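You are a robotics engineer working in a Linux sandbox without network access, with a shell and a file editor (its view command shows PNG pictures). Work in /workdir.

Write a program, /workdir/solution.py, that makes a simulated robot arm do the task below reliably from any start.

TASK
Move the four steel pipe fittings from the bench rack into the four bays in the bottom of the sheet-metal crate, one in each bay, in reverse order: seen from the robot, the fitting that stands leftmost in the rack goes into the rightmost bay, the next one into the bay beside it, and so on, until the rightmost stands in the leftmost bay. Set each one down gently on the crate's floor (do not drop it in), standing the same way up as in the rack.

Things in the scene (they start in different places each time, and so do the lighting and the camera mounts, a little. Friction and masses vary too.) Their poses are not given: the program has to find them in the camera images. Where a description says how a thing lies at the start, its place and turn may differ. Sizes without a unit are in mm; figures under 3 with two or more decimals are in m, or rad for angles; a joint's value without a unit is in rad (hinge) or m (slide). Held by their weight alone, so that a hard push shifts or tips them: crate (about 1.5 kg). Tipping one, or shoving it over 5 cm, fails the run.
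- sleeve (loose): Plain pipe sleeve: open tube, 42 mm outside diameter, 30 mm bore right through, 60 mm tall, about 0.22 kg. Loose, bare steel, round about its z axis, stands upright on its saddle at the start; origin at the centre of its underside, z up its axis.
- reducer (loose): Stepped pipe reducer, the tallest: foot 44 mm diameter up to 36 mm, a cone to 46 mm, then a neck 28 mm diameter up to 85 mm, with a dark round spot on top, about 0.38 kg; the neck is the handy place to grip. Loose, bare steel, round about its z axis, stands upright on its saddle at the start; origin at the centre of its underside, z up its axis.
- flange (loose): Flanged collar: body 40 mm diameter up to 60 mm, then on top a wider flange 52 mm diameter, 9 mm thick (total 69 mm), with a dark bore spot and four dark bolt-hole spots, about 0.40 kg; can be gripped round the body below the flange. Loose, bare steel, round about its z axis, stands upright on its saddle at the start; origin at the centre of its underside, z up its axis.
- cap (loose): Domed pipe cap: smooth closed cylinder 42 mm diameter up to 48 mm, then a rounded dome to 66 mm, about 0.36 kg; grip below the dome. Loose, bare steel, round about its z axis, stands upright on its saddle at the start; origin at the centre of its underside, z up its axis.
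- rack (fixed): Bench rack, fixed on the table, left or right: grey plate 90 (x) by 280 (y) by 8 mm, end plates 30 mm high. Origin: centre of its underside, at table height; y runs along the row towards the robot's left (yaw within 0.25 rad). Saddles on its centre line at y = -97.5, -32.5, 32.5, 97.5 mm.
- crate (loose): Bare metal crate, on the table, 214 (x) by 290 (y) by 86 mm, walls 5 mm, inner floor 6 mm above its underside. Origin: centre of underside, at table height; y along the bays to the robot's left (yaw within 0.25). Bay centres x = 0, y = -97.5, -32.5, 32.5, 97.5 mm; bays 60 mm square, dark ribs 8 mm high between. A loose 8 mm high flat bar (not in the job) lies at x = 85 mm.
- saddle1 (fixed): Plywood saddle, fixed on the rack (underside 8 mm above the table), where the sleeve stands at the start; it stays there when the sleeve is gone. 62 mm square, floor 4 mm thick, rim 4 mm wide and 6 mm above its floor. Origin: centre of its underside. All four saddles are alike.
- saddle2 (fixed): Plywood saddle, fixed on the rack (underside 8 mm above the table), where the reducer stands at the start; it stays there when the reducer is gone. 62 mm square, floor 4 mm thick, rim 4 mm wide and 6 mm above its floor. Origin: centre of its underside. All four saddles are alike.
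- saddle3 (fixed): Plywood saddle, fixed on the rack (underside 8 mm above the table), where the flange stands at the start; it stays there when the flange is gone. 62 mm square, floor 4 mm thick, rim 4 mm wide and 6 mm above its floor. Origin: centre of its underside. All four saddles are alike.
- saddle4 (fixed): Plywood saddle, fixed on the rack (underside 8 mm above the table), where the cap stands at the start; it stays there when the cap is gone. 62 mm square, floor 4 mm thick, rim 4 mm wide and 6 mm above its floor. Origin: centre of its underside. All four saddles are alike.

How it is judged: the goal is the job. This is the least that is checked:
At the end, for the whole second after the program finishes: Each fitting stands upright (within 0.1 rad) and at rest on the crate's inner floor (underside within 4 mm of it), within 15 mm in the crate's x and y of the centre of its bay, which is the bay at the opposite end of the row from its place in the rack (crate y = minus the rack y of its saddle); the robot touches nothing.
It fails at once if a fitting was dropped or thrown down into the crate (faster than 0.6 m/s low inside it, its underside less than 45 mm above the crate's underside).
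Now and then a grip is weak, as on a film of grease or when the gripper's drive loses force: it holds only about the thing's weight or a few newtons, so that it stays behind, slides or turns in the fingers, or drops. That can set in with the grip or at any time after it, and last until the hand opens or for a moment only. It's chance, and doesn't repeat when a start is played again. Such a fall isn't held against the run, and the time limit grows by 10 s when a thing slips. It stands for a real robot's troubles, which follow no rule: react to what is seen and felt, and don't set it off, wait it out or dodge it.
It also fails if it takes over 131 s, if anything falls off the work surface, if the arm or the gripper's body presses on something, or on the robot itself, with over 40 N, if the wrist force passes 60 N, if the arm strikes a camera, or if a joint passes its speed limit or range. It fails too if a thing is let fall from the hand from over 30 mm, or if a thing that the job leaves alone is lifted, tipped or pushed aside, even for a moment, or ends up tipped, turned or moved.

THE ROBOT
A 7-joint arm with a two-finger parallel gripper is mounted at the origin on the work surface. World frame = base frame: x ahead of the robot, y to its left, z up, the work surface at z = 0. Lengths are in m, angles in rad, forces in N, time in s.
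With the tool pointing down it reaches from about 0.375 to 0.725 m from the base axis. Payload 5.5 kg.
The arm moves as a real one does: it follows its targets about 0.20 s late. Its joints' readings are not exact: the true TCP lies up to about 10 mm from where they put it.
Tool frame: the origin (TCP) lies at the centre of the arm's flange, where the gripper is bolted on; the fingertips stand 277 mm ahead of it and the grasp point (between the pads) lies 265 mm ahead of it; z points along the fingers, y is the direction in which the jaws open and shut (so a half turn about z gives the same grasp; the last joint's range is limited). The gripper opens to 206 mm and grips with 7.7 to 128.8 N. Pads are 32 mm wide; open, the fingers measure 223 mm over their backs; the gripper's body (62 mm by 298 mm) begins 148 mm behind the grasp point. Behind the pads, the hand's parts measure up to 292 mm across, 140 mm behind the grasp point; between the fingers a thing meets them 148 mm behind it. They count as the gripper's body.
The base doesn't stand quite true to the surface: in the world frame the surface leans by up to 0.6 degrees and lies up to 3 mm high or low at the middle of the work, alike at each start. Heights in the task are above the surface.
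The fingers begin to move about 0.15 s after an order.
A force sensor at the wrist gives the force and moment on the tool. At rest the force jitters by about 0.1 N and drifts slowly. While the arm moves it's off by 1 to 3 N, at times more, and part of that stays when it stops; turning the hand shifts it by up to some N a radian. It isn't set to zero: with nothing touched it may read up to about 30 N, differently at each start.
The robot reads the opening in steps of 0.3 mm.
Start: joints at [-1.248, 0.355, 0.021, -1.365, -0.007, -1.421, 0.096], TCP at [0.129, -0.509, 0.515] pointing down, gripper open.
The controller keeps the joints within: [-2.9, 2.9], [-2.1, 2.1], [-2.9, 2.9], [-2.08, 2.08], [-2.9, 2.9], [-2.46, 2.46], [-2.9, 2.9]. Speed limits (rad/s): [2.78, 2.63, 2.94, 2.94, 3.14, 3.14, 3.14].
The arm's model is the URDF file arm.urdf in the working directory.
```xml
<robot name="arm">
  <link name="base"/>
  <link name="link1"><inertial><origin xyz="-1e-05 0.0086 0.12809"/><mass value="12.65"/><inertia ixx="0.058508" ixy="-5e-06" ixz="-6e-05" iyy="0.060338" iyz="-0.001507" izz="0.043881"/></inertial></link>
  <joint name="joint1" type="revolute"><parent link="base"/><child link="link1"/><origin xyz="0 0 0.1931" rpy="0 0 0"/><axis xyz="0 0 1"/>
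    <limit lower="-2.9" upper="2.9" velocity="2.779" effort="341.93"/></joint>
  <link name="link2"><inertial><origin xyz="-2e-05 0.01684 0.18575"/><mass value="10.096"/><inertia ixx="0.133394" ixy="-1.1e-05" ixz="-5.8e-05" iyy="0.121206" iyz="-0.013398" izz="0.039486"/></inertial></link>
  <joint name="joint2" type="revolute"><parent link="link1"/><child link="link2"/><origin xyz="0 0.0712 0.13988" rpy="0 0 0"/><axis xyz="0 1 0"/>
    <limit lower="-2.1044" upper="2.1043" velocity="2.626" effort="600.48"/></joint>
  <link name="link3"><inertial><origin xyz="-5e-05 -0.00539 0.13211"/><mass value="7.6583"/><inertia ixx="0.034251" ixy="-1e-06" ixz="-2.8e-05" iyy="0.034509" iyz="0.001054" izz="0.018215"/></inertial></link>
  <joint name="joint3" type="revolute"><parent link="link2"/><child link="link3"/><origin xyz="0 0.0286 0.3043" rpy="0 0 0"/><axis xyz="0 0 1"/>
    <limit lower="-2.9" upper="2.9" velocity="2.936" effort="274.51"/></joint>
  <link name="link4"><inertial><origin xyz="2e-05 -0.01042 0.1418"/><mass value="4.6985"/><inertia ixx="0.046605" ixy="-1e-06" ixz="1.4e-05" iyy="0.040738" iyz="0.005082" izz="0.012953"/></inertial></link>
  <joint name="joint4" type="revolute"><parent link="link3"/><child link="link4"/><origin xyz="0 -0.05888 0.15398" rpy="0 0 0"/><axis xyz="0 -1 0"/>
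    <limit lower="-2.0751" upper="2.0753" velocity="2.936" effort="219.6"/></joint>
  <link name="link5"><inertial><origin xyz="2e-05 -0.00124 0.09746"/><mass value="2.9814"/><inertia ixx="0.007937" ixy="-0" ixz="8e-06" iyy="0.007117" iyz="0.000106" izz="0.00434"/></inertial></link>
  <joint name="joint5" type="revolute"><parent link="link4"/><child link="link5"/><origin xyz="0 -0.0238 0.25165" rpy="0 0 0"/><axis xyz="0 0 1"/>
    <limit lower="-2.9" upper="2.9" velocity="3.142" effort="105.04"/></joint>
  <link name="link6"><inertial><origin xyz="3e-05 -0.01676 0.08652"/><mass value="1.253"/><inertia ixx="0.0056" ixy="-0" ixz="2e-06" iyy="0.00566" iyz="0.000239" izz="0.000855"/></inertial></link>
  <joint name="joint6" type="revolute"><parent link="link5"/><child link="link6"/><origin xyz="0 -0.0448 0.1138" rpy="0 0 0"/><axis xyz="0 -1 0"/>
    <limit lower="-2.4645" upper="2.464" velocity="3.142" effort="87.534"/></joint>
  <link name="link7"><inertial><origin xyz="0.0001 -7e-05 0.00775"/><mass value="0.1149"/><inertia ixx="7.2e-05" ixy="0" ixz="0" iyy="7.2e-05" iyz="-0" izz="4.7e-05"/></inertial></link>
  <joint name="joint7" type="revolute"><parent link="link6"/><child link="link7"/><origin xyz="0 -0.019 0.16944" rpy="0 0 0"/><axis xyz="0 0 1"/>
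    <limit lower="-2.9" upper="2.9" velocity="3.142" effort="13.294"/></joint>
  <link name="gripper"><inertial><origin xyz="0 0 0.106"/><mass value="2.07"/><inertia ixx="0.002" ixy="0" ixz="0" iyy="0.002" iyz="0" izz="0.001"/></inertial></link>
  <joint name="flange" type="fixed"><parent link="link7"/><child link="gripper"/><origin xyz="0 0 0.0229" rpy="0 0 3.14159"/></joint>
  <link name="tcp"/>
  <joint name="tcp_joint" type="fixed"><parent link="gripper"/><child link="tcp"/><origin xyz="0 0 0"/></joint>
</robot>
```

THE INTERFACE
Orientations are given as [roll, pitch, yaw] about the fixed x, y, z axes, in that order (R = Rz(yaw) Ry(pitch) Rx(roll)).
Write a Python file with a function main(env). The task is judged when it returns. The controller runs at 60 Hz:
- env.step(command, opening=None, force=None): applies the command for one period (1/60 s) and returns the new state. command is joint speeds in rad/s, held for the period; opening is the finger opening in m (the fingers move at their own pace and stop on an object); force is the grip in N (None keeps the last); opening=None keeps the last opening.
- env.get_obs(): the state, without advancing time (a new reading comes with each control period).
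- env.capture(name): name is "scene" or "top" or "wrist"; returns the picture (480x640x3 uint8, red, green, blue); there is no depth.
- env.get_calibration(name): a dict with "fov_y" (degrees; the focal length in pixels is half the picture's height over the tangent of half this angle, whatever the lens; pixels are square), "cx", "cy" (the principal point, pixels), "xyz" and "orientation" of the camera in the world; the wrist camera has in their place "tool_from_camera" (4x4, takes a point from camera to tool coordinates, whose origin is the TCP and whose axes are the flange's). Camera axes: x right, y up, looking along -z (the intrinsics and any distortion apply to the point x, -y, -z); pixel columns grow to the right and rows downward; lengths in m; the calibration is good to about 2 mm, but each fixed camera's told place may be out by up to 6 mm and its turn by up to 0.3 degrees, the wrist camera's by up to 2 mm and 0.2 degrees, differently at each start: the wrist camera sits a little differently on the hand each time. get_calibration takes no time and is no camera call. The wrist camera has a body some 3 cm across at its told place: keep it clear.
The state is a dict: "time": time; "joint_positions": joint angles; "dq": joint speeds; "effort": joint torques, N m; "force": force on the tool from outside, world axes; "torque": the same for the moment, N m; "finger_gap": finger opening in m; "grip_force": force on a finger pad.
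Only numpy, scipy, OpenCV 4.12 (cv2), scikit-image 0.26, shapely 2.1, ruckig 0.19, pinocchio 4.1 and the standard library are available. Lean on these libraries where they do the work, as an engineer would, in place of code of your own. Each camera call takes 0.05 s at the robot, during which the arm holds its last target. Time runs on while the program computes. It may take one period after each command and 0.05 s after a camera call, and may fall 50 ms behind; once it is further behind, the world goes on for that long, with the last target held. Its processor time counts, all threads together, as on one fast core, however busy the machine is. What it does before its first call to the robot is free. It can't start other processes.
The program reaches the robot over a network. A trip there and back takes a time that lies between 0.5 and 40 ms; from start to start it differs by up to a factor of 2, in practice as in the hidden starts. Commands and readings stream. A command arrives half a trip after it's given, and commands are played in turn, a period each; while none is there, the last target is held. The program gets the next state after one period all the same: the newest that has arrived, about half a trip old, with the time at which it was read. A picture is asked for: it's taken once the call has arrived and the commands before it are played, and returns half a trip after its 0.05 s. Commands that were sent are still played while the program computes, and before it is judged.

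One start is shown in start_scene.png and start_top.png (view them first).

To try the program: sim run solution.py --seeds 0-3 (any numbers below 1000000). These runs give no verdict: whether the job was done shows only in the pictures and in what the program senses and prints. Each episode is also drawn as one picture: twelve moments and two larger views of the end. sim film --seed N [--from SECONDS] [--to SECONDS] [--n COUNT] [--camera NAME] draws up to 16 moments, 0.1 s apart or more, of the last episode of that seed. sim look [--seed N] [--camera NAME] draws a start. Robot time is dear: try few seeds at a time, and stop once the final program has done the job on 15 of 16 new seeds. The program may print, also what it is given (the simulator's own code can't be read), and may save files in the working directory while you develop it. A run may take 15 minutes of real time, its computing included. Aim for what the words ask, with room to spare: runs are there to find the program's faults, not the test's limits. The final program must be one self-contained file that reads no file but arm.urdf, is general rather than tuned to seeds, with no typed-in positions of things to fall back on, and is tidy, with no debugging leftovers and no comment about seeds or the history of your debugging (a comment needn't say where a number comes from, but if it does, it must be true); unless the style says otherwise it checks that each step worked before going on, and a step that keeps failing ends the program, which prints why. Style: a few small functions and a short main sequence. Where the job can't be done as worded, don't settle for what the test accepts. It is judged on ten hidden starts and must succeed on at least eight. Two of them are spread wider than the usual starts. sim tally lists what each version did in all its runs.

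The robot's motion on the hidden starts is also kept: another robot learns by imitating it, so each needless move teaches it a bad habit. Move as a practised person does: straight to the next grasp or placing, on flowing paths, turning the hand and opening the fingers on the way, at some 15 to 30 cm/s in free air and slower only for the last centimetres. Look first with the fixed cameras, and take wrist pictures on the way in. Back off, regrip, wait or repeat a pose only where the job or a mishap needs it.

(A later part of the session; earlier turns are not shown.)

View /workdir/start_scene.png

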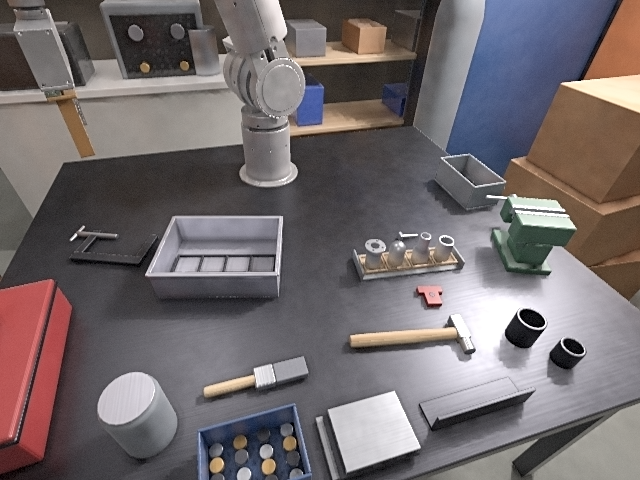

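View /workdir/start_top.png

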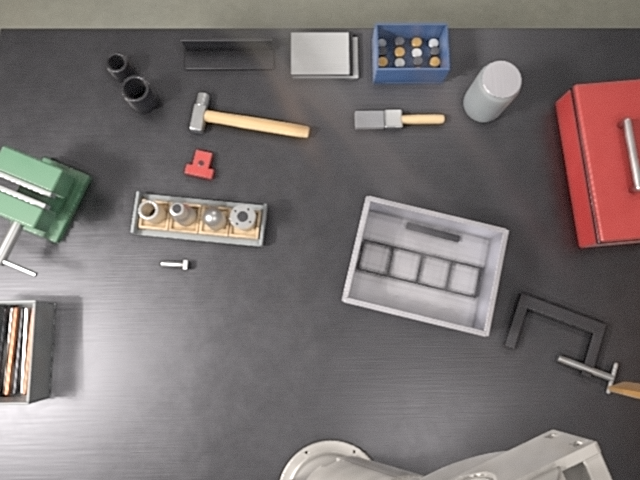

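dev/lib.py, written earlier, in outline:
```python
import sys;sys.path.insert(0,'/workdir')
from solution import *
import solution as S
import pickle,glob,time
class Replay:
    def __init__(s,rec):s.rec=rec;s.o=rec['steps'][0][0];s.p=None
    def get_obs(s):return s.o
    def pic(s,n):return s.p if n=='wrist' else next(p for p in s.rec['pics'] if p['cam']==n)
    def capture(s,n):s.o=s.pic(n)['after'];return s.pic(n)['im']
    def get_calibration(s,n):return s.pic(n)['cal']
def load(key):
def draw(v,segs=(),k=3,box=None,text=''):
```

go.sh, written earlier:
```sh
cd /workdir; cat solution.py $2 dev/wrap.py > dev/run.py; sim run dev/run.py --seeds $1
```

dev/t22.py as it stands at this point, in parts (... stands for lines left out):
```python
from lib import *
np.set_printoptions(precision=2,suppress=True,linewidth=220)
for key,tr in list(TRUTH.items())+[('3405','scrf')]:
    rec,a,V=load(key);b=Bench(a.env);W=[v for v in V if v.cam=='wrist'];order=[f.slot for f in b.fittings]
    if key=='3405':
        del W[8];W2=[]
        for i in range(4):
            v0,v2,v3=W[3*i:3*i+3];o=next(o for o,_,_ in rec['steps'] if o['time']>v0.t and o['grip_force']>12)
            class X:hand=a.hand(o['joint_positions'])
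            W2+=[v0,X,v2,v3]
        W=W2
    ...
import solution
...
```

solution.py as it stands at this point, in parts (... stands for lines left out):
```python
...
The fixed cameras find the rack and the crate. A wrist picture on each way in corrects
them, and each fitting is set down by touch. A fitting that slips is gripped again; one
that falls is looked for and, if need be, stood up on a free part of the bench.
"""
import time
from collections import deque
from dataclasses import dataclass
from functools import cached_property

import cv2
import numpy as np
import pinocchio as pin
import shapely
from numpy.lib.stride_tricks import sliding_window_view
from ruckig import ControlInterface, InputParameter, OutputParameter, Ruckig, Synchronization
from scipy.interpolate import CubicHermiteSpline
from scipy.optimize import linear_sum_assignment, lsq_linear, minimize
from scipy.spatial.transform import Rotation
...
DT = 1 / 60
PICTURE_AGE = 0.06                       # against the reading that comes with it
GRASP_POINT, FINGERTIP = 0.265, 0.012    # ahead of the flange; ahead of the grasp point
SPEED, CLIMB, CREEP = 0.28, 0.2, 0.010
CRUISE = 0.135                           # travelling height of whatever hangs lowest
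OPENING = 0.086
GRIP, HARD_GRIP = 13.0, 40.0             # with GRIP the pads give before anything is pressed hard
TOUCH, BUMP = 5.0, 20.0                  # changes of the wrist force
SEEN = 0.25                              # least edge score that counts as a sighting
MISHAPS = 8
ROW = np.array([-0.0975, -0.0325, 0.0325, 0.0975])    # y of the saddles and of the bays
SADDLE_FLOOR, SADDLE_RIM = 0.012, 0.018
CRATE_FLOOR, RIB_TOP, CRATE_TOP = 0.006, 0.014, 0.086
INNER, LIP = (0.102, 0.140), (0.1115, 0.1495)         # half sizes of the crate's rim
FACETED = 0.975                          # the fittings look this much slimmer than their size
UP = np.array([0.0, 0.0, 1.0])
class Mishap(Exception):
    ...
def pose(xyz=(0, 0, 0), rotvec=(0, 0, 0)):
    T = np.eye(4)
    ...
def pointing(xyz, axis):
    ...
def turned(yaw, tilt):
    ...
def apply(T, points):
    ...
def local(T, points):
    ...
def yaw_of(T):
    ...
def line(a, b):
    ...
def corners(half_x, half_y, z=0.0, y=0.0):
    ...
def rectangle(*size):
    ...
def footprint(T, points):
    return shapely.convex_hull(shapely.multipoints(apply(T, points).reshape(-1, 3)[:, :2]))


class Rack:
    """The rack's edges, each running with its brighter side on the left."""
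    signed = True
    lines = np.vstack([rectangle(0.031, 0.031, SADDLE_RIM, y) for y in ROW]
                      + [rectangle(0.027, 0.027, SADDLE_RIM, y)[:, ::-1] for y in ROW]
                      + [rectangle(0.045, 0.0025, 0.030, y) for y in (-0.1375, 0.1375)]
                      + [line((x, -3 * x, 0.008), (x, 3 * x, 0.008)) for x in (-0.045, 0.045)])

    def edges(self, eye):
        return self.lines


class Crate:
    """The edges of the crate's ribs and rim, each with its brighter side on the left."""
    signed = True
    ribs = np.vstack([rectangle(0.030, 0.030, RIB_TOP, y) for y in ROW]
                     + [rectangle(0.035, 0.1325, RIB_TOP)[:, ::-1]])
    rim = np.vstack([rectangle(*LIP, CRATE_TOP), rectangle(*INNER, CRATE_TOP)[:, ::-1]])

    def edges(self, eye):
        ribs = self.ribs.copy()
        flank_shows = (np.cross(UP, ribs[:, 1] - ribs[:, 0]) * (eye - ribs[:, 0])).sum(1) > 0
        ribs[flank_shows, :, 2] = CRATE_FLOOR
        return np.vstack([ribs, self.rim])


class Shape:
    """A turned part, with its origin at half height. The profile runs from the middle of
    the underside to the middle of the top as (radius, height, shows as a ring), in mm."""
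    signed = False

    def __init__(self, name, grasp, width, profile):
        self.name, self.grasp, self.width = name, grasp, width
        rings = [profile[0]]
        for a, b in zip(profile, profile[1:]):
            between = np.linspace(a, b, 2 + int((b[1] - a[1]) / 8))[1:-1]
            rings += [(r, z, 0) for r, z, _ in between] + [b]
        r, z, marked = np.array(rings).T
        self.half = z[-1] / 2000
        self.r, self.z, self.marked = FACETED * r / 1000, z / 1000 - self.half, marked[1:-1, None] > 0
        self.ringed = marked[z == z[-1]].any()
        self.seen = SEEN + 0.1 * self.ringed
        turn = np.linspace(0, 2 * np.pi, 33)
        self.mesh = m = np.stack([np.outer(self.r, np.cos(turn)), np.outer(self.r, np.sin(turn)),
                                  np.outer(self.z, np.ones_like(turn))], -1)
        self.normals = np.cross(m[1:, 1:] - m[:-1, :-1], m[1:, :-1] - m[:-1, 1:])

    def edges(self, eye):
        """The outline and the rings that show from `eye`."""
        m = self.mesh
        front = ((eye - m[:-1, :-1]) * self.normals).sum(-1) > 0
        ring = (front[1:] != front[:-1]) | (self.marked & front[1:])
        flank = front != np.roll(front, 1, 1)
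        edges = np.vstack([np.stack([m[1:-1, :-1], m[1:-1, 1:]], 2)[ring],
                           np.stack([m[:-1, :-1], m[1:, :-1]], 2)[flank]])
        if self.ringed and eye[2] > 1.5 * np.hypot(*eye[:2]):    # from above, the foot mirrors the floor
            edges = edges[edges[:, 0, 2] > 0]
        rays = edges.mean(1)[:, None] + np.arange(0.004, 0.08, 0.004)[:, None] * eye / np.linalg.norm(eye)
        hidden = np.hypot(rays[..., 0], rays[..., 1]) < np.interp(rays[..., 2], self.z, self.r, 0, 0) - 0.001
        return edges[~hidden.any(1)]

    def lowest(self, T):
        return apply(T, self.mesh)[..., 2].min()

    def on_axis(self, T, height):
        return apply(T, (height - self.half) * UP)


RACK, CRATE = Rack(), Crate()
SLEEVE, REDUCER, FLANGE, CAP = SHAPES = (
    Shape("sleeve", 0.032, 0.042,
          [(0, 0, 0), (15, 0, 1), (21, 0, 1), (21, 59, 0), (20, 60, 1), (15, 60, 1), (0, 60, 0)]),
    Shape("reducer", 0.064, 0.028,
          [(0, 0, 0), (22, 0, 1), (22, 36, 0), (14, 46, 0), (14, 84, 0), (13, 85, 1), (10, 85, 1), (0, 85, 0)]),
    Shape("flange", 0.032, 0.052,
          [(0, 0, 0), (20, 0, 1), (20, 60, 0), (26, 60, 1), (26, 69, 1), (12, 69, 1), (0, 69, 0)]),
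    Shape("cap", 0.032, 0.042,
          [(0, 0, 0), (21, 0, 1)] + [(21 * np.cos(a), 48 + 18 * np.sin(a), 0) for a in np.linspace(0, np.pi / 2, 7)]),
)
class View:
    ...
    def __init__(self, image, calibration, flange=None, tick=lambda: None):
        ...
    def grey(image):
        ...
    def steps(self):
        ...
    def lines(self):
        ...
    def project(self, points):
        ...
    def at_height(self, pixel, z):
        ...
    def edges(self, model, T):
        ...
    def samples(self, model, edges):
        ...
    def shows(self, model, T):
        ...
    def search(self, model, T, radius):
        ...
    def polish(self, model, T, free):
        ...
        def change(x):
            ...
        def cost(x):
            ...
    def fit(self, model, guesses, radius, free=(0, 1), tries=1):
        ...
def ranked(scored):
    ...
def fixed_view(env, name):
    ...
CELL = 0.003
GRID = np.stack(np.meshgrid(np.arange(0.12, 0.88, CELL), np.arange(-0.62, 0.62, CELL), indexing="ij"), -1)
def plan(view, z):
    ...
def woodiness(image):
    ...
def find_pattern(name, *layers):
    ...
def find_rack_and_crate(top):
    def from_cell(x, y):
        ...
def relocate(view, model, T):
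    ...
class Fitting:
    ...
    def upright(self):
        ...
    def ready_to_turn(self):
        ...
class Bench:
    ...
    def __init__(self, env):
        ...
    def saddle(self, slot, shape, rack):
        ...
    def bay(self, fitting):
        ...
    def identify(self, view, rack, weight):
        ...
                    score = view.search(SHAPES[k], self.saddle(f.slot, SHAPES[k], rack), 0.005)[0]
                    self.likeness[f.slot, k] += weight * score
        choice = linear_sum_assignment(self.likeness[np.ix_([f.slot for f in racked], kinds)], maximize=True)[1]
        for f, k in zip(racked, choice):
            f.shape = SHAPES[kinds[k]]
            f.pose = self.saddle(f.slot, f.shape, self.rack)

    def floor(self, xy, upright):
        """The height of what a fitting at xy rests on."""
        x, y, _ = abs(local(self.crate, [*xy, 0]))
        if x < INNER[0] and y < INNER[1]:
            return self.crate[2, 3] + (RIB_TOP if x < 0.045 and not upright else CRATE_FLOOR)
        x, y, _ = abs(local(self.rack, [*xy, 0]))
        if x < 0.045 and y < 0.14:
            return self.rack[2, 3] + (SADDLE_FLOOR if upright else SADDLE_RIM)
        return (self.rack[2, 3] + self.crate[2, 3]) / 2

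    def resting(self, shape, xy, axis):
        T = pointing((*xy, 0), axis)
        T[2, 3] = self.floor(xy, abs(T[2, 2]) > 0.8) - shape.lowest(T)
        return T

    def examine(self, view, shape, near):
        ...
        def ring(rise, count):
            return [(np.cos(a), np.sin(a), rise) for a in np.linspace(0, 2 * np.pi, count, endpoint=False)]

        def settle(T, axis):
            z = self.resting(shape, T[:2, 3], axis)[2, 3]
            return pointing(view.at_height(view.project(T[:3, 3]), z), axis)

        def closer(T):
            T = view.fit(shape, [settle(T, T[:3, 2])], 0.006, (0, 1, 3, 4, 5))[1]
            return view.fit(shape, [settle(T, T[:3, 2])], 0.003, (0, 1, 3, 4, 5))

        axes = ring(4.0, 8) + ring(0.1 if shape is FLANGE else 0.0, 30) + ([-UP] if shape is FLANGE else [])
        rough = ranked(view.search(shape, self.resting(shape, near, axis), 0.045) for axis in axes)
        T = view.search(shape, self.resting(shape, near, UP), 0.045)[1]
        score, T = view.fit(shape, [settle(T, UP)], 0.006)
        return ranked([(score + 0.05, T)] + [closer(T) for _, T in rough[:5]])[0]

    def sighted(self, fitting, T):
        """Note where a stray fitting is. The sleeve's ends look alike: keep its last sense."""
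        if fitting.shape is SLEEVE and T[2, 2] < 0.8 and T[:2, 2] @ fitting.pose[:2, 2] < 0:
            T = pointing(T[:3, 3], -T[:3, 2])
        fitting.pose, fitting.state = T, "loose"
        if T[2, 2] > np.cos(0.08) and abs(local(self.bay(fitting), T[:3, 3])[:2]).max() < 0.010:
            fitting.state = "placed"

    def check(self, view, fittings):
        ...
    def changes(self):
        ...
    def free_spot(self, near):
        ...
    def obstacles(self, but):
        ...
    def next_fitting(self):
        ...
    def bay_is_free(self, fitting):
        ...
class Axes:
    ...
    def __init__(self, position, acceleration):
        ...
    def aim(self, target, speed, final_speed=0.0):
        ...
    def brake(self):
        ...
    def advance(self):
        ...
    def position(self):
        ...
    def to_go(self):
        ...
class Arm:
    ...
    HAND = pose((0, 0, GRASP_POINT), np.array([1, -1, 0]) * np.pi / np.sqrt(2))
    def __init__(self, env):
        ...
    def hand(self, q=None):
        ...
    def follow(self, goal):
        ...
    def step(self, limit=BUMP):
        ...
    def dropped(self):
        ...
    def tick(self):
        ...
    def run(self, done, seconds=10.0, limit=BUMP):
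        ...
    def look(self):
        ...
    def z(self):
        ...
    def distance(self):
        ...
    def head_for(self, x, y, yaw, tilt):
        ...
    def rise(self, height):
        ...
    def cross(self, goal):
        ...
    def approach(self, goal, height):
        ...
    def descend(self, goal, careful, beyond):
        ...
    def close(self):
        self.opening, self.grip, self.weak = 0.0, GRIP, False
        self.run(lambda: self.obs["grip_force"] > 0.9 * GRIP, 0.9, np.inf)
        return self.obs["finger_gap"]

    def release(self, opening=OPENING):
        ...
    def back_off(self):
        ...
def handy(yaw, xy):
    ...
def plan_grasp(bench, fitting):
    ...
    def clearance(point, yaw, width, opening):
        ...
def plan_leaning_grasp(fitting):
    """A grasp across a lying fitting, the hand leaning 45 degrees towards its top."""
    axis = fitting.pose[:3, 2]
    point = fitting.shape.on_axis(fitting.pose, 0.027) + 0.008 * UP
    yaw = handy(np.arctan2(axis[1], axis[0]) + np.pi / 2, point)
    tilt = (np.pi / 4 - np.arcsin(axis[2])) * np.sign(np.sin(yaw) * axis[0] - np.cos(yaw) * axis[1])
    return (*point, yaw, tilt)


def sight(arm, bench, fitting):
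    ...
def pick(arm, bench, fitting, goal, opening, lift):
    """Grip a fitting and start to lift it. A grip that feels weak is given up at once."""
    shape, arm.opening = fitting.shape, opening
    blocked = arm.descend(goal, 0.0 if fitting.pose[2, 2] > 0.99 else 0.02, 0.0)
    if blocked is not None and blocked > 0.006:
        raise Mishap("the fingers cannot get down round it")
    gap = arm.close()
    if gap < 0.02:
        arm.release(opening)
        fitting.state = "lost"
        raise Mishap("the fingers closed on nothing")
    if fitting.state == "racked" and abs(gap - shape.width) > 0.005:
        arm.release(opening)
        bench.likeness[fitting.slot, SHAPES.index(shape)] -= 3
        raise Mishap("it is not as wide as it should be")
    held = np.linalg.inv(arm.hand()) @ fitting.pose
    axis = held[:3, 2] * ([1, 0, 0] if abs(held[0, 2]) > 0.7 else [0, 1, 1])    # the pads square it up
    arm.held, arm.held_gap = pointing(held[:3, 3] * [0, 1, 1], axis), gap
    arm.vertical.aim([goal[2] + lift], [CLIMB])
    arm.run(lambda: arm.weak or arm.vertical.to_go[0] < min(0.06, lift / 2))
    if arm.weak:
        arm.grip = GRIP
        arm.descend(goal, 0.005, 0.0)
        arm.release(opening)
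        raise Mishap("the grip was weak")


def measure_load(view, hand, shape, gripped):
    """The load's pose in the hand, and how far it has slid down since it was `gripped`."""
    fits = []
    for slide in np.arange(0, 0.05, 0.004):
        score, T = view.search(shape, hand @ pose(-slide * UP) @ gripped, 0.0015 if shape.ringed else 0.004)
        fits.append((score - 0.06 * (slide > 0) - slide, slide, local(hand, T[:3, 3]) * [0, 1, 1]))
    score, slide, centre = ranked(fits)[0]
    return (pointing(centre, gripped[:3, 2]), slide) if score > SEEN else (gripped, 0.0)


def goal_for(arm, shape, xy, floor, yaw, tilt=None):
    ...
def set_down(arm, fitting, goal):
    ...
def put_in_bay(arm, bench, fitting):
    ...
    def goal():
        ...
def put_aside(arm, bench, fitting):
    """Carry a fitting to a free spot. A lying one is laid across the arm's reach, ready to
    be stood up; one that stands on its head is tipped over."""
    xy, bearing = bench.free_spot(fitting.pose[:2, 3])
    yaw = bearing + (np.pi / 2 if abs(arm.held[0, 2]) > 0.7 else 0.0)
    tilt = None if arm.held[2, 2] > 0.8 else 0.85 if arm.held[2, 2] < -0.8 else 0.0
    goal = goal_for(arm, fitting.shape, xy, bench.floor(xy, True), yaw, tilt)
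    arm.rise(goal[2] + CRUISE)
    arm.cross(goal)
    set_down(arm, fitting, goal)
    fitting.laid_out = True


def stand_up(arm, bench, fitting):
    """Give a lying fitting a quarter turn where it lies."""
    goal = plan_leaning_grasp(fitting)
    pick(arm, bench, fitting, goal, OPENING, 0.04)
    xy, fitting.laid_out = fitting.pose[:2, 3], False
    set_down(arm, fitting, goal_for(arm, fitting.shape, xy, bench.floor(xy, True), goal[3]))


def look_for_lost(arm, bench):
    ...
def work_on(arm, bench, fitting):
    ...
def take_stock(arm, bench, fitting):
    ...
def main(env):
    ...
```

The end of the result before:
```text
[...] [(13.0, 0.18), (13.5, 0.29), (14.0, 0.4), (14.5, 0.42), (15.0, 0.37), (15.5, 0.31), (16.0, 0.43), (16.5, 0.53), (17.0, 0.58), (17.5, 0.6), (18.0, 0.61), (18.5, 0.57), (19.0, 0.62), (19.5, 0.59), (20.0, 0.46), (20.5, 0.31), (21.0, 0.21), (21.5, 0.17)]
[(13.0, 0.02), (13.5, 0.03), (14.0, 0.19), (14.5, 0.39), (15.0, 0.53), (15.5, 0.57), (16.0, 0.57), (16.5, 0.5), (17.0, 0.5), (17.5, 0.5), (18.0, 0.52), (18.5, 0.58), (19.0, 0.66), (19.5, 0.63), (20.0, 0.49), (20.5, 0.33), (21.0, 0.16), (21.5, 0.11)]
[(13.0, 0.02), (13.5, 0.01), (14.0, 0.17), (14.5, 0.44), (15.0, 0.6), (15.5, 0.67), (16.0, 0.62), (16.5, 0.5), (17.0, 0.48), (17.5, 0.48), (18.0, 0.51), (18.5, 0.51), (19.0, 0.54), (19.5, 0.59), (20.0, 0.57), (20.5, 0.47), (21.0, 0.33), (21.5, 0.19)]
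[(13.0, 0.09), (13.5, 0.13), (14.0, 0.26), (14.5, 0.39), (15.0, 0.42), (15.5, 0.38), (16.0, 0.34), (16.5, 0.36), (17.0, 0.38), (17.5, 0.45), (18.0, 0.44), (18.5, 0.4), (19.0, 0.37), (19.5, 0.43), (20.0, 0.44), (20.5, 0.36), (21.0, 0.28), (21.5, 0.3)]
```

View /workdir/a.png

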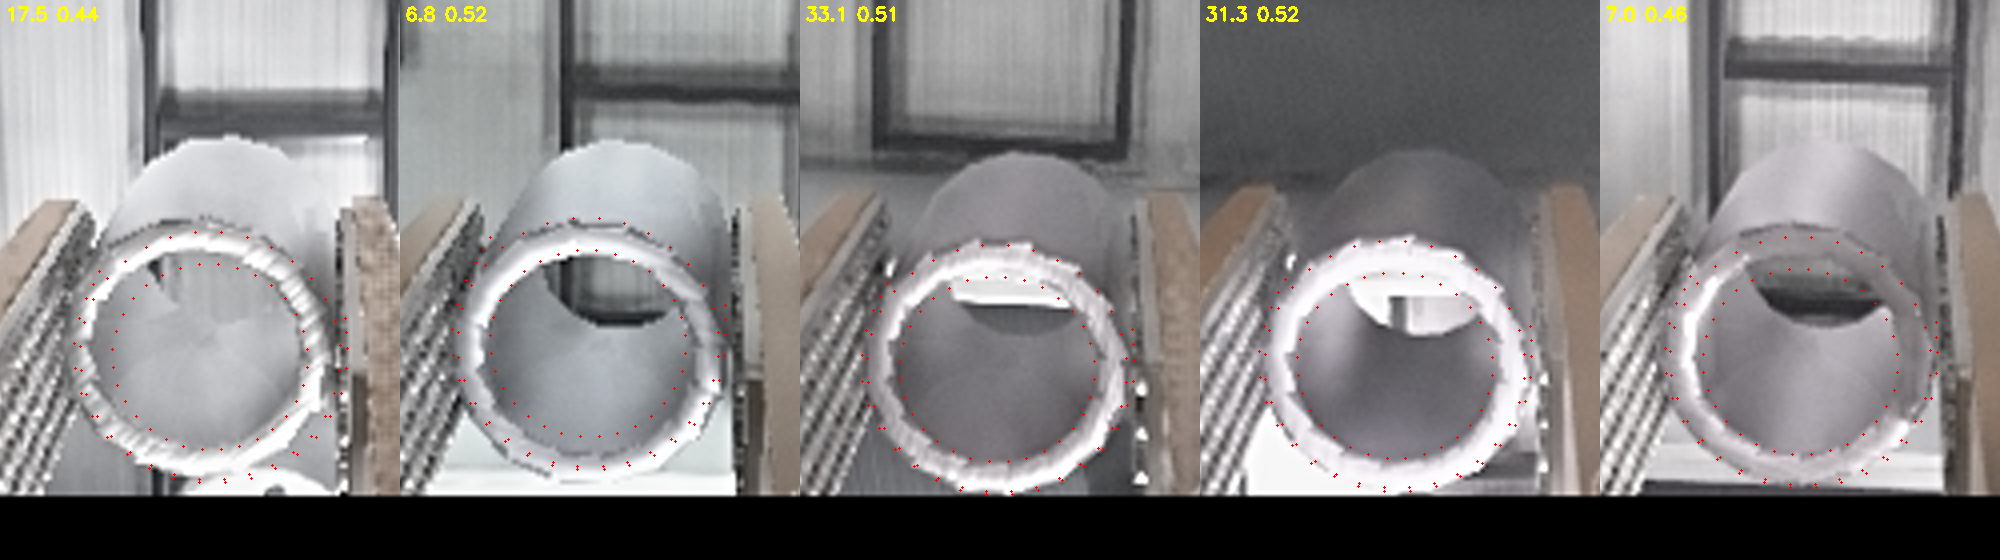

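```bash
cd /workdir; python3 - <<'E'
s=open('solution.py').read()
def rep(a,b):
    global s
    assert s.count(a)==1,(s.count(a),a)
    s=s.replace(a,b)
rep("(20, 60, 1), (15, 60, 1)","(20, 60, 1), (16, 60, 1)")
rep('''    def edges(self, eye):
        """The outline and the rings that show from `eye`."""
''','''    def edges(self, eye):
        """The edges to go by. Seen from above, a foot mirrors its floor and misleads."""
        edges = self.all_edges(eye)
        return edges[edges[:, 0, 2] > 0] if self.ringed and eye[2] > 1.5 * np.hypot(*eye[:2]) else edges

    def all_edges(self, eye):
        """The outline and the rings that show from `eye`."""
''')
rep('''        if self.ringed and eye[2] > 1.5 * np.hypot(*eye[:2]):    # from above, the foot mirrors the floor
            edges = edges[edges[:, 0, 2] > 0]
''','')
rep("from functools import cached_property\n","from functools import cached_property\nfrom types import SimpleNamespace\n")
rep("    fits = []\n","    whole, fits = SimpleNamespace(signed=False, edges=shape.all_edges), []\n")
rep("view.search(shape, hand @ pose(-slide * UP) @ gripped, 0.0015 if","view.search(whole, hand @ pose(-slide * UP) @ gripped, 0.0025 if")
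rep('''        self.run(lambda: self.obs["grip_force"] > 0.9 * GRIP, 0.9, np.inf)
''','''        start = self.obs["finger_gap"]
        self.run(lambda: self.obs["finger_gap"] < start - 0.008, 0.3)
        self.vertical.aim([self.hand()[2, 3]], [CLIMB])    # settle no further with the pads shut
        self.run(lambda: self.obs["grip_force"] > 0.9 * GRIP, 0.7, np.inf)
''')
rep("min(0.06, lift / 2))","min(0.06, lift / 2), limit=np.inf)")
open('solution.py','w').write(s)
s=open('dev/t22.py').read()
s=s[:s.index('        sc2=')]+'''        from types import SimpleNamespace as N
        sc2=np.array([v2.search(N(signed=False,edges=s.all_edges),v2.hand@pose(-d*UP)@h0,.0025 if s.ringed else .004)[0] for d in np.arange(0,.03,.004)])
        h,r=measure_load(v2,v2.hand,s,h0);print(key,s.name[0],round(sc,2),r,(h-h0)[1:3,3]*1e3,sc2)
'''
s=s.replace("[('3405','scrf')]","[('3405','scrf'),('4534','fscr')]").replace("if key=='3405':","if isinstance(key,str):").replace("del W[8];","")
open('dev/t22.py','w').write(s)
E
python3 dev/t22.py
```

```text
2233 f 0.61 0.0 [ 2.55 -0.01] [0.35 0.29 0.18 0.14 0.17 0.26 0.25 0.24]
2233 c 0.58 0.0 [ 0.   -0.01] [0.54 0.54 0.46 0.4  0.36 0.39 0.42 0.43]
2233 s 0.52 0.0 [ 2.6 -0. ] [0.39 0.31 0.27 0.2  0.15 0.12 0.1  0.13]
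2233 r 0.3 0.0 [1.41 0.  ] [0.4  0.35 0.38 0.37 0.27 0.24 0.18 0.13]
1450 c 0.46 0.0 [ 0.72 -0.  ] [0.51 0.49 0.43 0.4  0.35 0.29 0.2  0.17]
1450 f 0.75 0.0 [-1.91  0.01] [0.5  0.5  0.44 0.37 0.33 0.29 0.24 0.25]
1450 r 0.77 0.0 [-0.7   0.01] [0.49 0.48 0.48 0.43 0.38 0.34 0.29 0.2 ]
1450 s 0.71 0.0 [-0.66  0.01] [0.53 0.53 0.48 0.48 0.49 0.48 0.32 0.3 ]
7543 s 0.78 0.0 [-0.  0.] [0.44 0.45 0.42 0.4  0.36 0.23 0.21 0.19]
7543 r 0.75 0.0 [0. 0.] [0.18 0.23 0.24 0.21 0.21 0.21 0.2  0.18]
7543 c 0.46 0.0 [-2.85  0.02] [0.44 0.49 0.44 0.37 0.34 0.36 0.39 0.42]
7543 f 0.83 0.0 [-0.64  0.01] [0.44 0.43 0.43 0.36 0.27 0.23 0.18 0.22]
8574 f 0.74 0.0 [-0. -0.] [0.51 0.48 0.44 0.34 0.31 0.31 0.25 0.22]
1920 s 0.75 0.0 [ 0. -0.] [0.51 0.49 0.52 0.53 0.51 0.48 0.33 0.27]
8073 r 0.71 0.0 [-0.69  0.01] [0.44 0.41 0.39 0.38 0.4  0.32 0.25 0.22]
8073 c 0.45 0.0 [-1.4   0.01] [0.5  0.52 0.47 0.38 0.34 0.32 0.29 0.27]
8073 f 0.52 0.0 [-1.27  0.02] [0.37 0.4  0.36 0.32 0.31 0.2  0.2  0.23]
8073 s 0.58 0.0 [-0.64  0.01] [0.54 0.5  0.49 0.41 0.41 0.38 0.26 0.24]
2625 c 0.49 0.0 [ 1.41 -0.01] [0.52 0.51 0.43 0.38 0.3  0.22 0.21 0.21]
3405 f 0.74 0.0 [ 0.64 -0.  ] [0.47 0.46 0.41 0.32 0.29 0.21 0.24 0.25]
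3405 r 0.56 0.0 [2.79 0.01] [0.49 0.43 0.41 0.33 0.22 0.14 0.12 0.11]
3405 c 0.44 0.0 [-2.1   0.01] [0.43 0.39 0.41 0.41 0.33 0.31 0.33 0.25]
3405 s 0.59 0.0 [1.97 0.  ] [0.53 0.49 0.46 0.41 0.33 0.24 0.22 0.16]
4534 f 0.6 0.0 [ 0.64 -0.  ] [0.41 0.4  0.37 0.24 0.2  0.12 0.16 0.16]
4534 s 0.62 0.016 [  1.39 -16.01] [0.48 0.49 0.48 0.51 0.56 0.51 0.37 0.34]
4534 c 0.55 0.0 [-1.4   0.01] [0.47 0.44 0.37 0.32 0.33 0.33 0.33 0.28]
4534 r 0.73 0.0 [-1.39  0.01] [0.53 0.5  0.52 0.49 0.45 0.47 0.33 0.29]
```

```bash
cd /workdir; sed -i 's/score - 0.06 \* (slide > 0) - slide/score - 0.1 * (slide > 0) - slide/' solution.py; sed -i 's/st\[.gap.\] + .004/st["gap"] + .010/' dev/fault.py; (cat dev/fault.py; echo "WHICH=2; DELAY=(1.3,3.0)") > dev/f.py; bash dev/go.sh 7-8 dev/f.py
```

```text
seed 7: ran (73.18 s, 0.23 s of it while the program computed)
  peaks (forces smoothed over 0.04 s; joint_speed as a share of its limit): {'wrist_N': 40.74, 'joint_speed': 0.6}
  printed:
    rec 8574
      9.0 measure_load: flange slide 0.0 [0.  1.3] from [0.  1.3]
      10.9 descend: -0.4 xyerr [ 0.6 -0.3]
      11.8 check: flange 0.57 [ 1.3 -1.1]
    INJECT at 16.71
    Trouble with the sleeve at 17.3 s: it slipped out of the fingers.
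      20.8 changes: [[747.1 219.5]
     [755.4 164.7]
     [485.8 282.8]]
      24.6 check: cap 0.54 [-0.4  2.2]
      25.6 examine: sleeve 0.65 [748.1 215.2  18.7] axis [-0.44  0.9  -0.01] near [747.1 219.5]
      25.6 plan_grasp: [0.747 0.217 0.023 0.455 0.   ] 0.071
      29.5 descend: None xyerr [0.3 0.1]
      30.3 free_spot: [401.8 -81.5]
      34.0 descend: 8.0 xyerr [ 0.9 -0.1]
      35.9 examine: sleeve 0.64 [403.4 -79.9  16.1] axis [-0.18 -0.98  0.01] near [402.7 -81.5]
      40.5 descend: None xyerr [ 0.3 -0.3]
      45.0 descend: 6.4 xyerr [0.6 0.2]
      48.5 examine: sleeve 0.91 [404.  -75.9  25.3] axis [0. 0. 1.] near [404.  -79.7]
      48.5 plan_grasp: [ 0.404 -0.076  0.027 -0.151  0.   ] 0.086
      51.9 measure_load: sleeve slide 0.0 [ 0.2 -4.1] from [-0.4 -4.1]
      53.9 descend: -2.5 xyerr [ 0.6 -0.2]
      54.8 check: sleeve 0.60 [ 0.6 -1.3]
      61.0 measure_load: cap slide 0.0 [-3.1 -0.4] from [-1.7 -0.4]
      63.0 descend: -0.8 xyerr [ 0.7 -0.2]
      63.8 check: cap 0.36 [ 1.1 -1.3]
      68.9 measure_load: reducer slide 0.0 [  1.3 -22.3] from [ -0.8 -22.3]
      70.7 descend: -0.1 xyerr [ 0.7 -0.1]
      71.4 check: reducer 0.72 [ 1.7 -0.8]
    All four stand in their bays.
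seed 8: ran (73.48 s, 0.18 s of it while the program computed)
  peaks (forces smoothed over 0.04 s; joint_speed as a share of its limit): {'wrist_N': 28.3, 'joint_speed': 0.54}
  printed:
    rec 1920
      7.2 measure_load: sleeve slide 0.0 [ 1.4 -3.9] from [ 0.7 -3.9]
      9.5 descend: -3.9 xyerr [0.3 0.6]
      10.4 check: sleeve 0.69 [ 0.2 -1.5]
    INJECT at 14.96
    Trouble with the reducer at 15.5 s: it slipped out of the fingers.
      19.3 changes: [[440.3 -34.8]
     [393.2 -10.3]
     [520.3 187.2]]
      21.9 check: cap 0.61 [ 3.7 -5.2]
      22.7 examine: reducer 0.75 [423.2 -30.   17. ] axis [-0.91  0.41 -0.09] near [440.3 -34.8]
      22.7 plan_grasp: [ 0.436 -0.036  0.022  1.143  0.   ] 0.057
      27.3 descend: None xyerr [ 0.4 -0. ]
      28.0 free_spot: [ 359.8 -196.6]
      32.2 descend: 3.3 xyerr [ 0.6 -0.3]
      35.1 examine: reducer 0.73 [ 360.4 -197.6   15.5] axis [ 0.48  0.87 -0.13] near [ 360.4 -196.9]
      39.9 descend: None xyerr [0.4 0.1]
      44.8 descend: 5.6 xyerr [ 0.4 -0.9]
      48.3 examine: reducer 0.85 [ 357.4 -194.6   41.1] axis [ 0.02 -0.24  0.97] near [ 360.8 -198.5]
      48.3 plan_grasp: [ 0.358 -0.2    0.062  0.127  0.   ] 0.086
      51.3 descend: None xyerr [ 0.2 -0.3]
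      54.5 measure_load: reducer slide 0.0 [  4.5 -21.3] from [  5.2 -21.2]
      56.1 descend: 3.2 xyerr [0.6 0.3]
      56.7 check: sleeve 0.00 [0. 0.]
      61.9 measure_load: flange slide 0.0 [0.5 0.8] from [0.5 0.8]
      63.9 descend: -1.8 xyerr [0.6 0.2]
      64.7 check: flange 0.62 [ 1.9 -1.1]
      68.9 measure_load: cap slide 0.0 [-1.5 -0.8] from [ 0.6 -0.8]
      70.8 descend: -1.6 xyerr [0.6 0.1]
      71.7 check: cap 0.68 [ 1.3 -0.6]
    All four stand in their bays.
seed 7 drawn, picture: /workdir/pics/film_20_7.png
seed 8 drawn, picture: /workdir/pics/film_20_8.png
2 run
```

View /workdir/pics/film_20_8.png

```bash
cd /workdir; cat > dev/ex.py <<'E'
from lib import *
out=[]
for key in sys.argv[1:]:
    rec,a,V=load(key);W=[v for v in V if v.cam=='wrist']
    for t,name,T,near,sc in rec['ev']:
        v=[v for v in W if v.t<=t][-1];u=v.project(np.r_[near,.025]).astype(int)
        out.append(draw(v,[v.edges(KIND[name[0]],T)],2,(u[0]-100,u[1]-100,u[0]+100,u[1]+100),f'{key} {name} {sc:.2f}'))
    F=np.array([o['force'] for o,_,_ in rec['steps']]);t=np.array([o['time'] for o,_,_ in rec['steps']])
    n=np.linalg.norm(F-np.median(F,0),axis=1);print(key,[(round(float(t[i]),1),round(float(n[i]))) for i in range(20,len(t)-20) if n[i]>18 and n[i]==n[i-20:i+20].max()])
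if out:sheet(out,4)
E
python3 dev/ex.py 8574 1920
```

View /workdir/a.png

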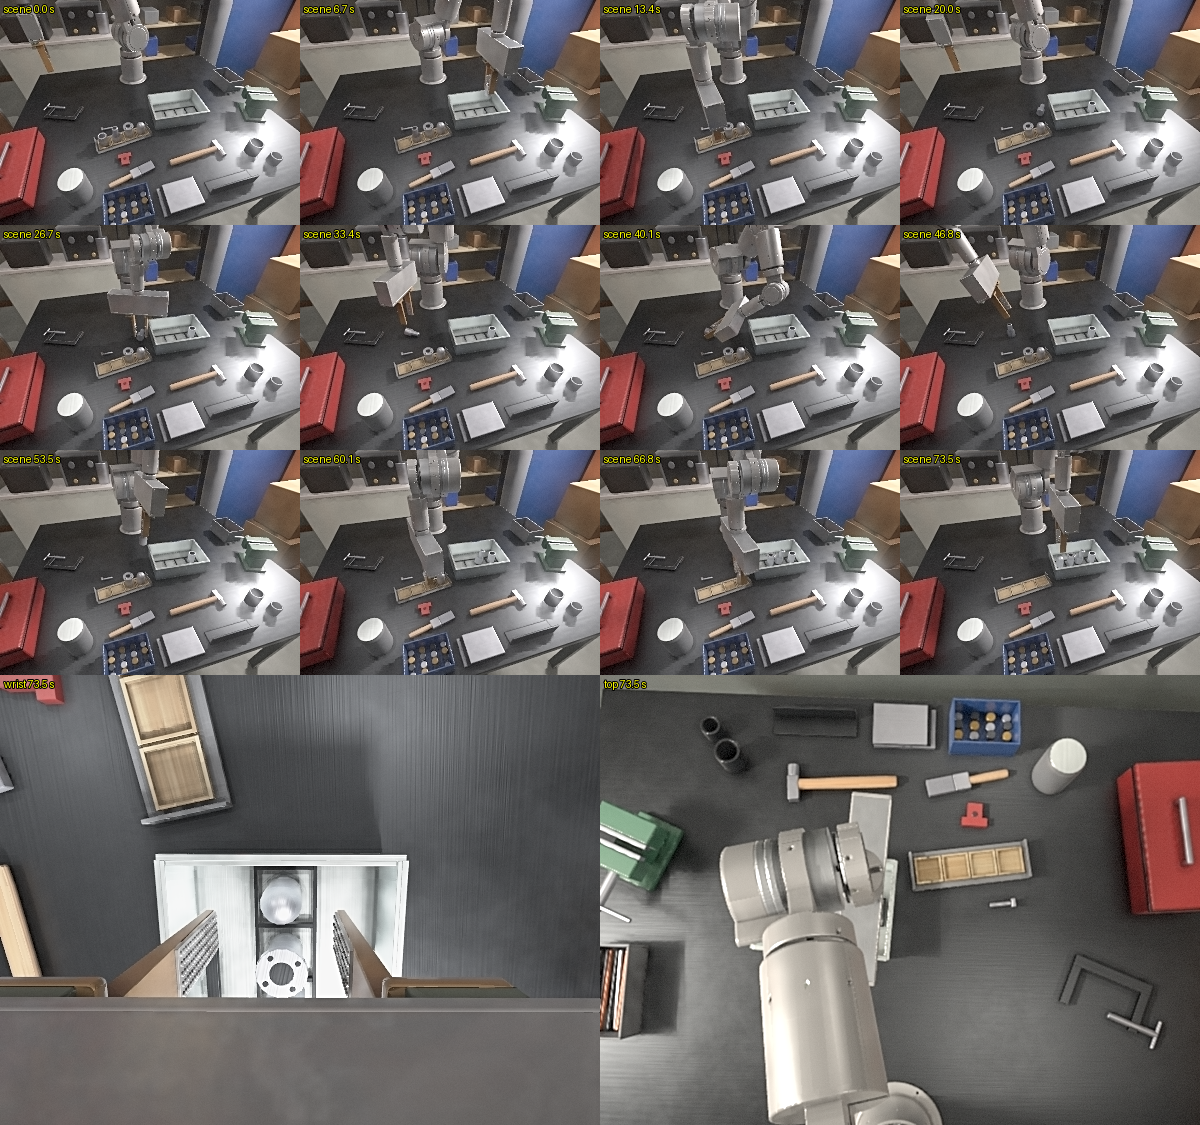

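```text
8574 [(34.0, 46), (54.1, 23), (63.1, 23), (66.8, 20), (70.8, 22)]
1920 [(9.7, 27), (32.4, 25), (44.9, 28), (56.2, 25), (64.0, 29), (71.0, 31)]
```

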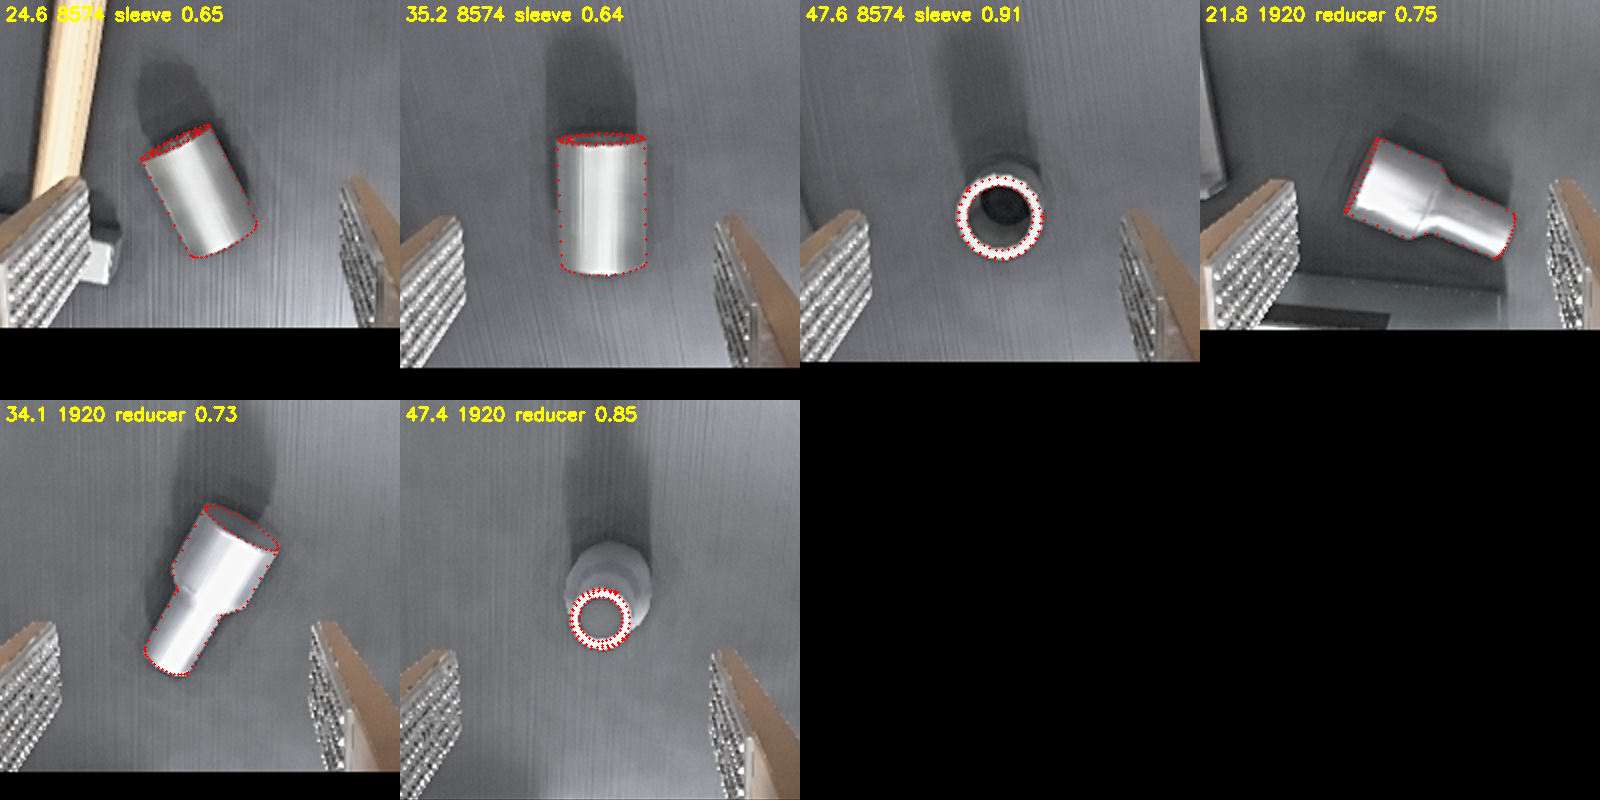

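```bash
cd /workdir; python3 - <<'E'
s=open('solution.py').read()
def rep(a,b):
    global s
    assert s.count(a)==1,(s.count(a),a)
    s=s.replace(a,b)
rep("        self.seen = SEEN + 0.1 * self.ringed\n","        self.seen = SEEN + 0.1 * self.ringed\n        self.whole = SimpleNamespace(signed=False, edges=self.all_edges)\n")
rep("    whole, fits = SimpleNamespace(signed=False, edges=shape.all_edges), []\n","    fits = []\n")
rep("view.search(whole, ","view.search(shape.whole, ")
a=s.index("    def floor(self");b=s.index("    def resting")
s=s[:a]+'''    def ground(self, xy):
        """Whether xy is in the crate, on the rack or on the bare bench (None)."""
        if (abs(local(self.crate, [*xy, 0])[:2]) < INNER).all():
            return CRATE
        return RACK if (abs(local(self.rack, [*xy, 0])[:2]) < (0.045, 0.14)).all() else None

    def floor(self, xy, standing=True):
        """The height of what a fitting at xy rests on."""
        if self.ground(xy) is CRATE:
            on_ribs = not standing and abs(local(self.crate, [*xy, 0])[0]) < 0.045
            return self.crate[2, 3] + (RIB_TOP if on_ribs else CRATE_FLOOR)
        if self.ground(xy) is RACK:
            return self.rack[2, 3] + (SADDLE_FLOOR if standing else SADDLE_RIM)
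        # The arm misjudges the bench's height more, the further it reaches.
        return np.dot(xy, xy) * np.mean([T[2, 3] / (T[:2, 3] @ T[:2, 3]) for T in (self.rack, self.crate)])

'''+s[b:]
s=s.replace("bench.floor(xy, True)","bench.floor(xy)")
a=s.index("        def closer(T)");b=s.index("    def sighted")
s=s[:a]+'''        def closer(T):
            for radius in 0.006, 0.003:
                score, T = view.fit(shape.whole, [settle(T, T[:3, 2])], radius, (0, 1, 3, 4, 5))
            return score, T

        axes = ring(0.1 if shape is FLANGE else 0.0, 30) + ([-UP] if shape is FLANGE else [])
        axes += ring(4.0, 8) if self.ground(near) else []    # leaning on a rib or a rim
        rough = ranked(view.search(shape.whole, self.resting(shape, near, axis), 0.04) for axis in axes)
        standing = settle(view.search(shape, self.resting(shape, near, UP), 0.04)[1], UP)
        score, standing = view.fit(shape.whole, [standing], 0.003)
        return ranked([(score + 0.08, standing)] + [closer(T) for _, T in rough[:5]])[0]

'''+s[b:]
rep("0.027) + 0.008 * UP","0.027) + 0.009 * UP")
open('solution.py','w').write(s)
E
cat > dev/fault.py <<'E'

_init = Arm.__init__
def _i(self, env):
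    global ARM
    _init(self, env); ARM = self
Arm.__init__ = _i
def FAULT(rec, opening, force):
    st = rec.setdefault('fault', dict(n=0, t=None, prev=1, armed=False, u=np.random.default_rng().uniform(*RANGE)))
    t = rec['steps'][-1][0]['time'] if rec['steps'] else 0
    if opening == 0 and st['prev'] != 0:
        st['n'] += 1; st['t0'] = t
    st['prev'] = opening
    if st['n'] == WHICH and st['t'] is None and ARM.held is not None:
        if ARM.distance > .1: st['armed'] = True
        if (st['armed'] and ARM.distance < st['u']) if MODE == 'near' else t > st['t0'] + st['u']:
            st['t'] = t; st['gap'] = rec['steps'][-1][0]['finger_gap']; print('INJECT at', round(t, 2), round(st['u'], 3))
    if st['t'] and t < st['t'] + .3 and opening == 0:
        return st['gap'] + .010, force
    return opening, force
E
(cat dev/fault.py; echo "WHICH=2; MODE='near'; RANGE=(0.02,0.11)") > dev/f.py; bash dev/go.sh 12-14 dev/f.py
```

```text
seed 12: ran (82.22 s, 0.28 s of it while the program computed)
  peaks (forces smoothed over 0.04 s; joint_speed as a share of its limit): {'wrist_N': 22.48, 'joint_speed': 0.5}
  printed:
    rec 7827
      9.3 measure_load: cap slide 0.0 [-0.2 -0.5] from [-0.2 -0.5]
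      11.2 descend: -0.7 xyerr [ 0.4 -0.5]
      12.0 check: cap 0.55 [ 0.8 -0.2]
    INJECT at 18.63 0.062
    Trouble with the flange at 19.2 s: it slipped out of the fingers.
      20.3 examine: flange 0.48 [ 600.2 -295.    33.6] axis [ 0.97 -0.22  0.06] near [ 605.7 -282.7]
      20.3 plan_grasp: [ 0.6   -0.295  0.038 -0.222  0.   ] 0.099
      23.4 descend: None xyerr [ 0.3 -0.2]
    Trouble with the flange at 24.6 s: the fingers closed on nothing.
      28.0 changes: [[ 678.1 -368.9]
     [ 646.4 -321.7]
     [ 419.5  239.6]]
      30.6 check: cap 0.42 [0.5 0.4]
      31.2 examine: flange 0.51 [ 662.4 -359.7   38.5] axis [ 0.08  0.04 -1.  ] near [ 678.1 -368.9]
      31.2 plan_grasp: [ 0.662 -0.36   0.039  1.421  0.   ] 0.068
      36.0 descend: None xyerr [ 0.3 -0.2]
      36.9 free_spot: [ 338.4 -231.5]
      41.1 descend: 7.1 xyerr [ 0.2 -0.5]
      44.4 examine: flange 0.71 [ 317.8 -259.9   22.6] axis [0.59 0.8  0.12] near [ 338.6 -232. ]
      48.7 descend: None xyerr [ 0.5 -0. ]
      53.6 descend: 2.2 xyerr [ 0.1 -0.3]
      56.8 examine: flange 0.86 [ 317.1 -263.5   32.7] axis [0. 0. 1.] near [ 317.9 -260.2]
      56.8 plan_grasp: [ 0.317 -0.263  0.03  -0.179  0.   ] 0.086
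      60.2 measure_load: flange slide 0.0 [-1.   1.3] from [-0.4  1.3]
      62.2 descend: -1.9 xyerr [ 0.5 -0.3]
      63.1 check: flange 0.53 [ 0.4 -0.1]
      69.5 measure_load: reducer slide 0.0 [  1.9 -22.4] from [ -0.2 -22.4]
      71.3 descend: -0.6 xyerr [0.4 0.1]
      72.0 check: reducer 0.69 [ 1.6 -0.5]
      77.6 measure_load: sleeve slide 0.0 [ 1.6 -3.8] from [-0.3 -3.8]
      79.6 descend: -1.0 xyerr [ 0.6 -0.2]
      80.4 check: sleeve 0.71 [ 1.6 -1.3]
    All four stand in their bays.
seed 13: ran (81.53 s, 0.27 s of it while the program computed)
  peaks (forces smoothed over 0.04 s; joint_speed as a share of its limit): {'wrist_N': 27.64, 'joint_speed': 0.65}
  printed:
    rec 9522
      9.0 measure_load: cap slide 0.0 [ 3.1 -0.6] from [-0.4 -0.6]
      10.5 descend: 3.6 xyerr [ 0.7 -0.4]
      11.3 check: cap 0.46 [-0.1 -1. ]
    INJECT at 17.3 0.079
    Trouble with the flange at 17.9 s: it slipped out of the fingers.
      20.0 examine: flange 0.50 [ 440.8 -267.    39.5] axis [0.28 0.93 0.24] near [ 447.8 -251.3]
      20.0 plan_grasp: [ 0.439 -0.273  0.042 -0.29   0.   ] 0.081
      23.4 descend: None xyerr [ 0.3 -0.2]
    Trouble with the flange at 24.6 s: the fingers closed on nothing.
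      27.4 changes: [[ 520.7 -231.9]
     [ 567.  -203.1]
     [ 498.5 -280.8]]
      29.6 check: cap 0.52 [-1.8 -2. ]
      30.3 examine: flange 0.61 [ 526.3 -206.8   39. ] axis [-0.02  0.02 -1.  ] near [ 520.7 -231.9]
      30.3 plan_grasp: [ 0.526 -0.207  0.039  1.066  0.   ] 0.086
      34.7 descend: None xyerr [ 0.4 -0.2]
      35.6 free_spot: [254.9 321.2]
      40.4 descend: 3.9 xyerr [-0.6 -0.1]
      43.7 examine: flange 0.67 [276.8 299.   20.7] axis [-0.77  0.63  0.09] near [254.3 321.1]
      48.2 descend: None xyerr [0.1 0.4]
      53.2 descend: 1.7 xyerr [0.5 0.1]
      56.3 examine: flange 0.85 [280.3 296.   32.4] axis [0. 0. 1.] near [277.3 299.2]
      56.3 plan_grasp: [ 0.28   0.296  0.03  -0.134  0.   ] 0.086
      60.8 measure_load: flange slide 0.0 [-1.7  0.4] from [-1.7  0.4]
      62.8 descend: -1.6 xyerr [ 0.6 -0.4]
      63.7 check: flange 0.53 [-0.2 -0.6]
      69.4 measure_load: reducer slide 0.0 [  3.1 -22.5] from [  0.3 -22.5]
      71.2 descend: -0.6 xyerr [ 0.6 -0.3]
      71.9 check: reducer 0.68 [ 0.5 -0.1]
      76.9 measure_load: sleeve slide 0.0 [ 2.7 -3.5] from [ 0.1 -3.5]
      78.9 descend: -2.1 xyerr [ 0.6 -0.2]
      79.7 check: sleeve 0.74 [-0.5 -1.3]
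    All four stand in their bays.
seed 14: ran (33.09 s, 0.22 s of it while the program computed)
  peaks (forces smoothed over 0.04 s; joint_speed as a share of its limit): {'wrist_N': 16.81, 'joint_speed': 0.25}
  printed:
    rec 2923
      8.0 measure_load: cap slide 0.0 [-2.  -0.1] from [ 0.1 -0.1]
      9.8 descend: -0.9 xyerr [ 0.5 -0.3]
      10.7 check: cap 0.47 [ 0.1 -1. ]
    INJECT at 16.09 0.022
      16.6 measure_load: reducer slide 0.0 [  2.4 -22.3] from [ -0.4 -22.4]
    Trouble with the reducer at 16.7 s: it slipped out of the fingers.
      17.9 examine: reducer 0.36 [ 619.2 -193.8   43.2] axis [0. 0. 1.] near [ 616.9 -233.8]
      17.9 plan_grasp: [ 0.619 -0.194  0.065  0.163  0.   ] 0.086
    Trouble with the reducer at 20.1 s: the fingers closed on nothing.
      23.6 changes: [[ 550.8 -288.5]
     [ 549.9 -342.6]
     [ 613.6 -347.5]]
      25.8 check: cap 0.56 [-0.1 -7. ]
      26.5 examine: reducer 0.59 [ 542.4 -301.2   21.3] axis [-0.07 -0.99 -0.16] near [ 550.8 -288.5]
    Trouble with the reducer at 26.5 s: there is no room for the fingers round the reducer.
      27.9 examine: reducer 0.66 [ 542.1 -301.4   21.5] axis [-0.07 -0.99 -0.1 ] near [ 542.4 -301.2]
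    Trouble with the reducer at 27.9 s: there is no room for the fingers round the reducer.
      28.7 examine: reducer 0.65 [ 542.1 -301.7   21.4] axis [-0.08 -0.99 -0.1 ] near [ 542.1 -301.4]
    Trouble with the reducer at 28.7 s: there is no room for the fingers round the reducer.
      29.5 examine: reducer 0.69 [ 542.2 -301.6   21.4] axis [-0.07 -0.99 -0.1 ] near [ 542.1 -301.7]
    Trouble with the reducer at 29.5 s: there is no room for the fingers round the reducer.
      30.4 examine: reducer 0.65 [ 542.3 -301.3   21.4] axis [-0.07 -0.99 -0.11] near [ 542.2 -301.6]
    Trouble with the reducer at 30.4 s: there is no room for the fingers round the reducer.
      31.3 examine: reducer 0.65 [ 542.2 -301.3   21.2] axis [-0.07 -0.99 -0.12] near [ 542.3 -301.3]
    Trouble with the reducer at 31.3 s: there is no room for the fingers round the reducer.
    Giving up: too much trouble with the reducer.
seed 12 drawn, picture: /workdir/pics/film_23_12.png
seed 13 drawn, picture: /workdir/pics/film_23_13.png
seed 14 drawn, picture: /workdir/pics/film_23_14.png
3 run
```

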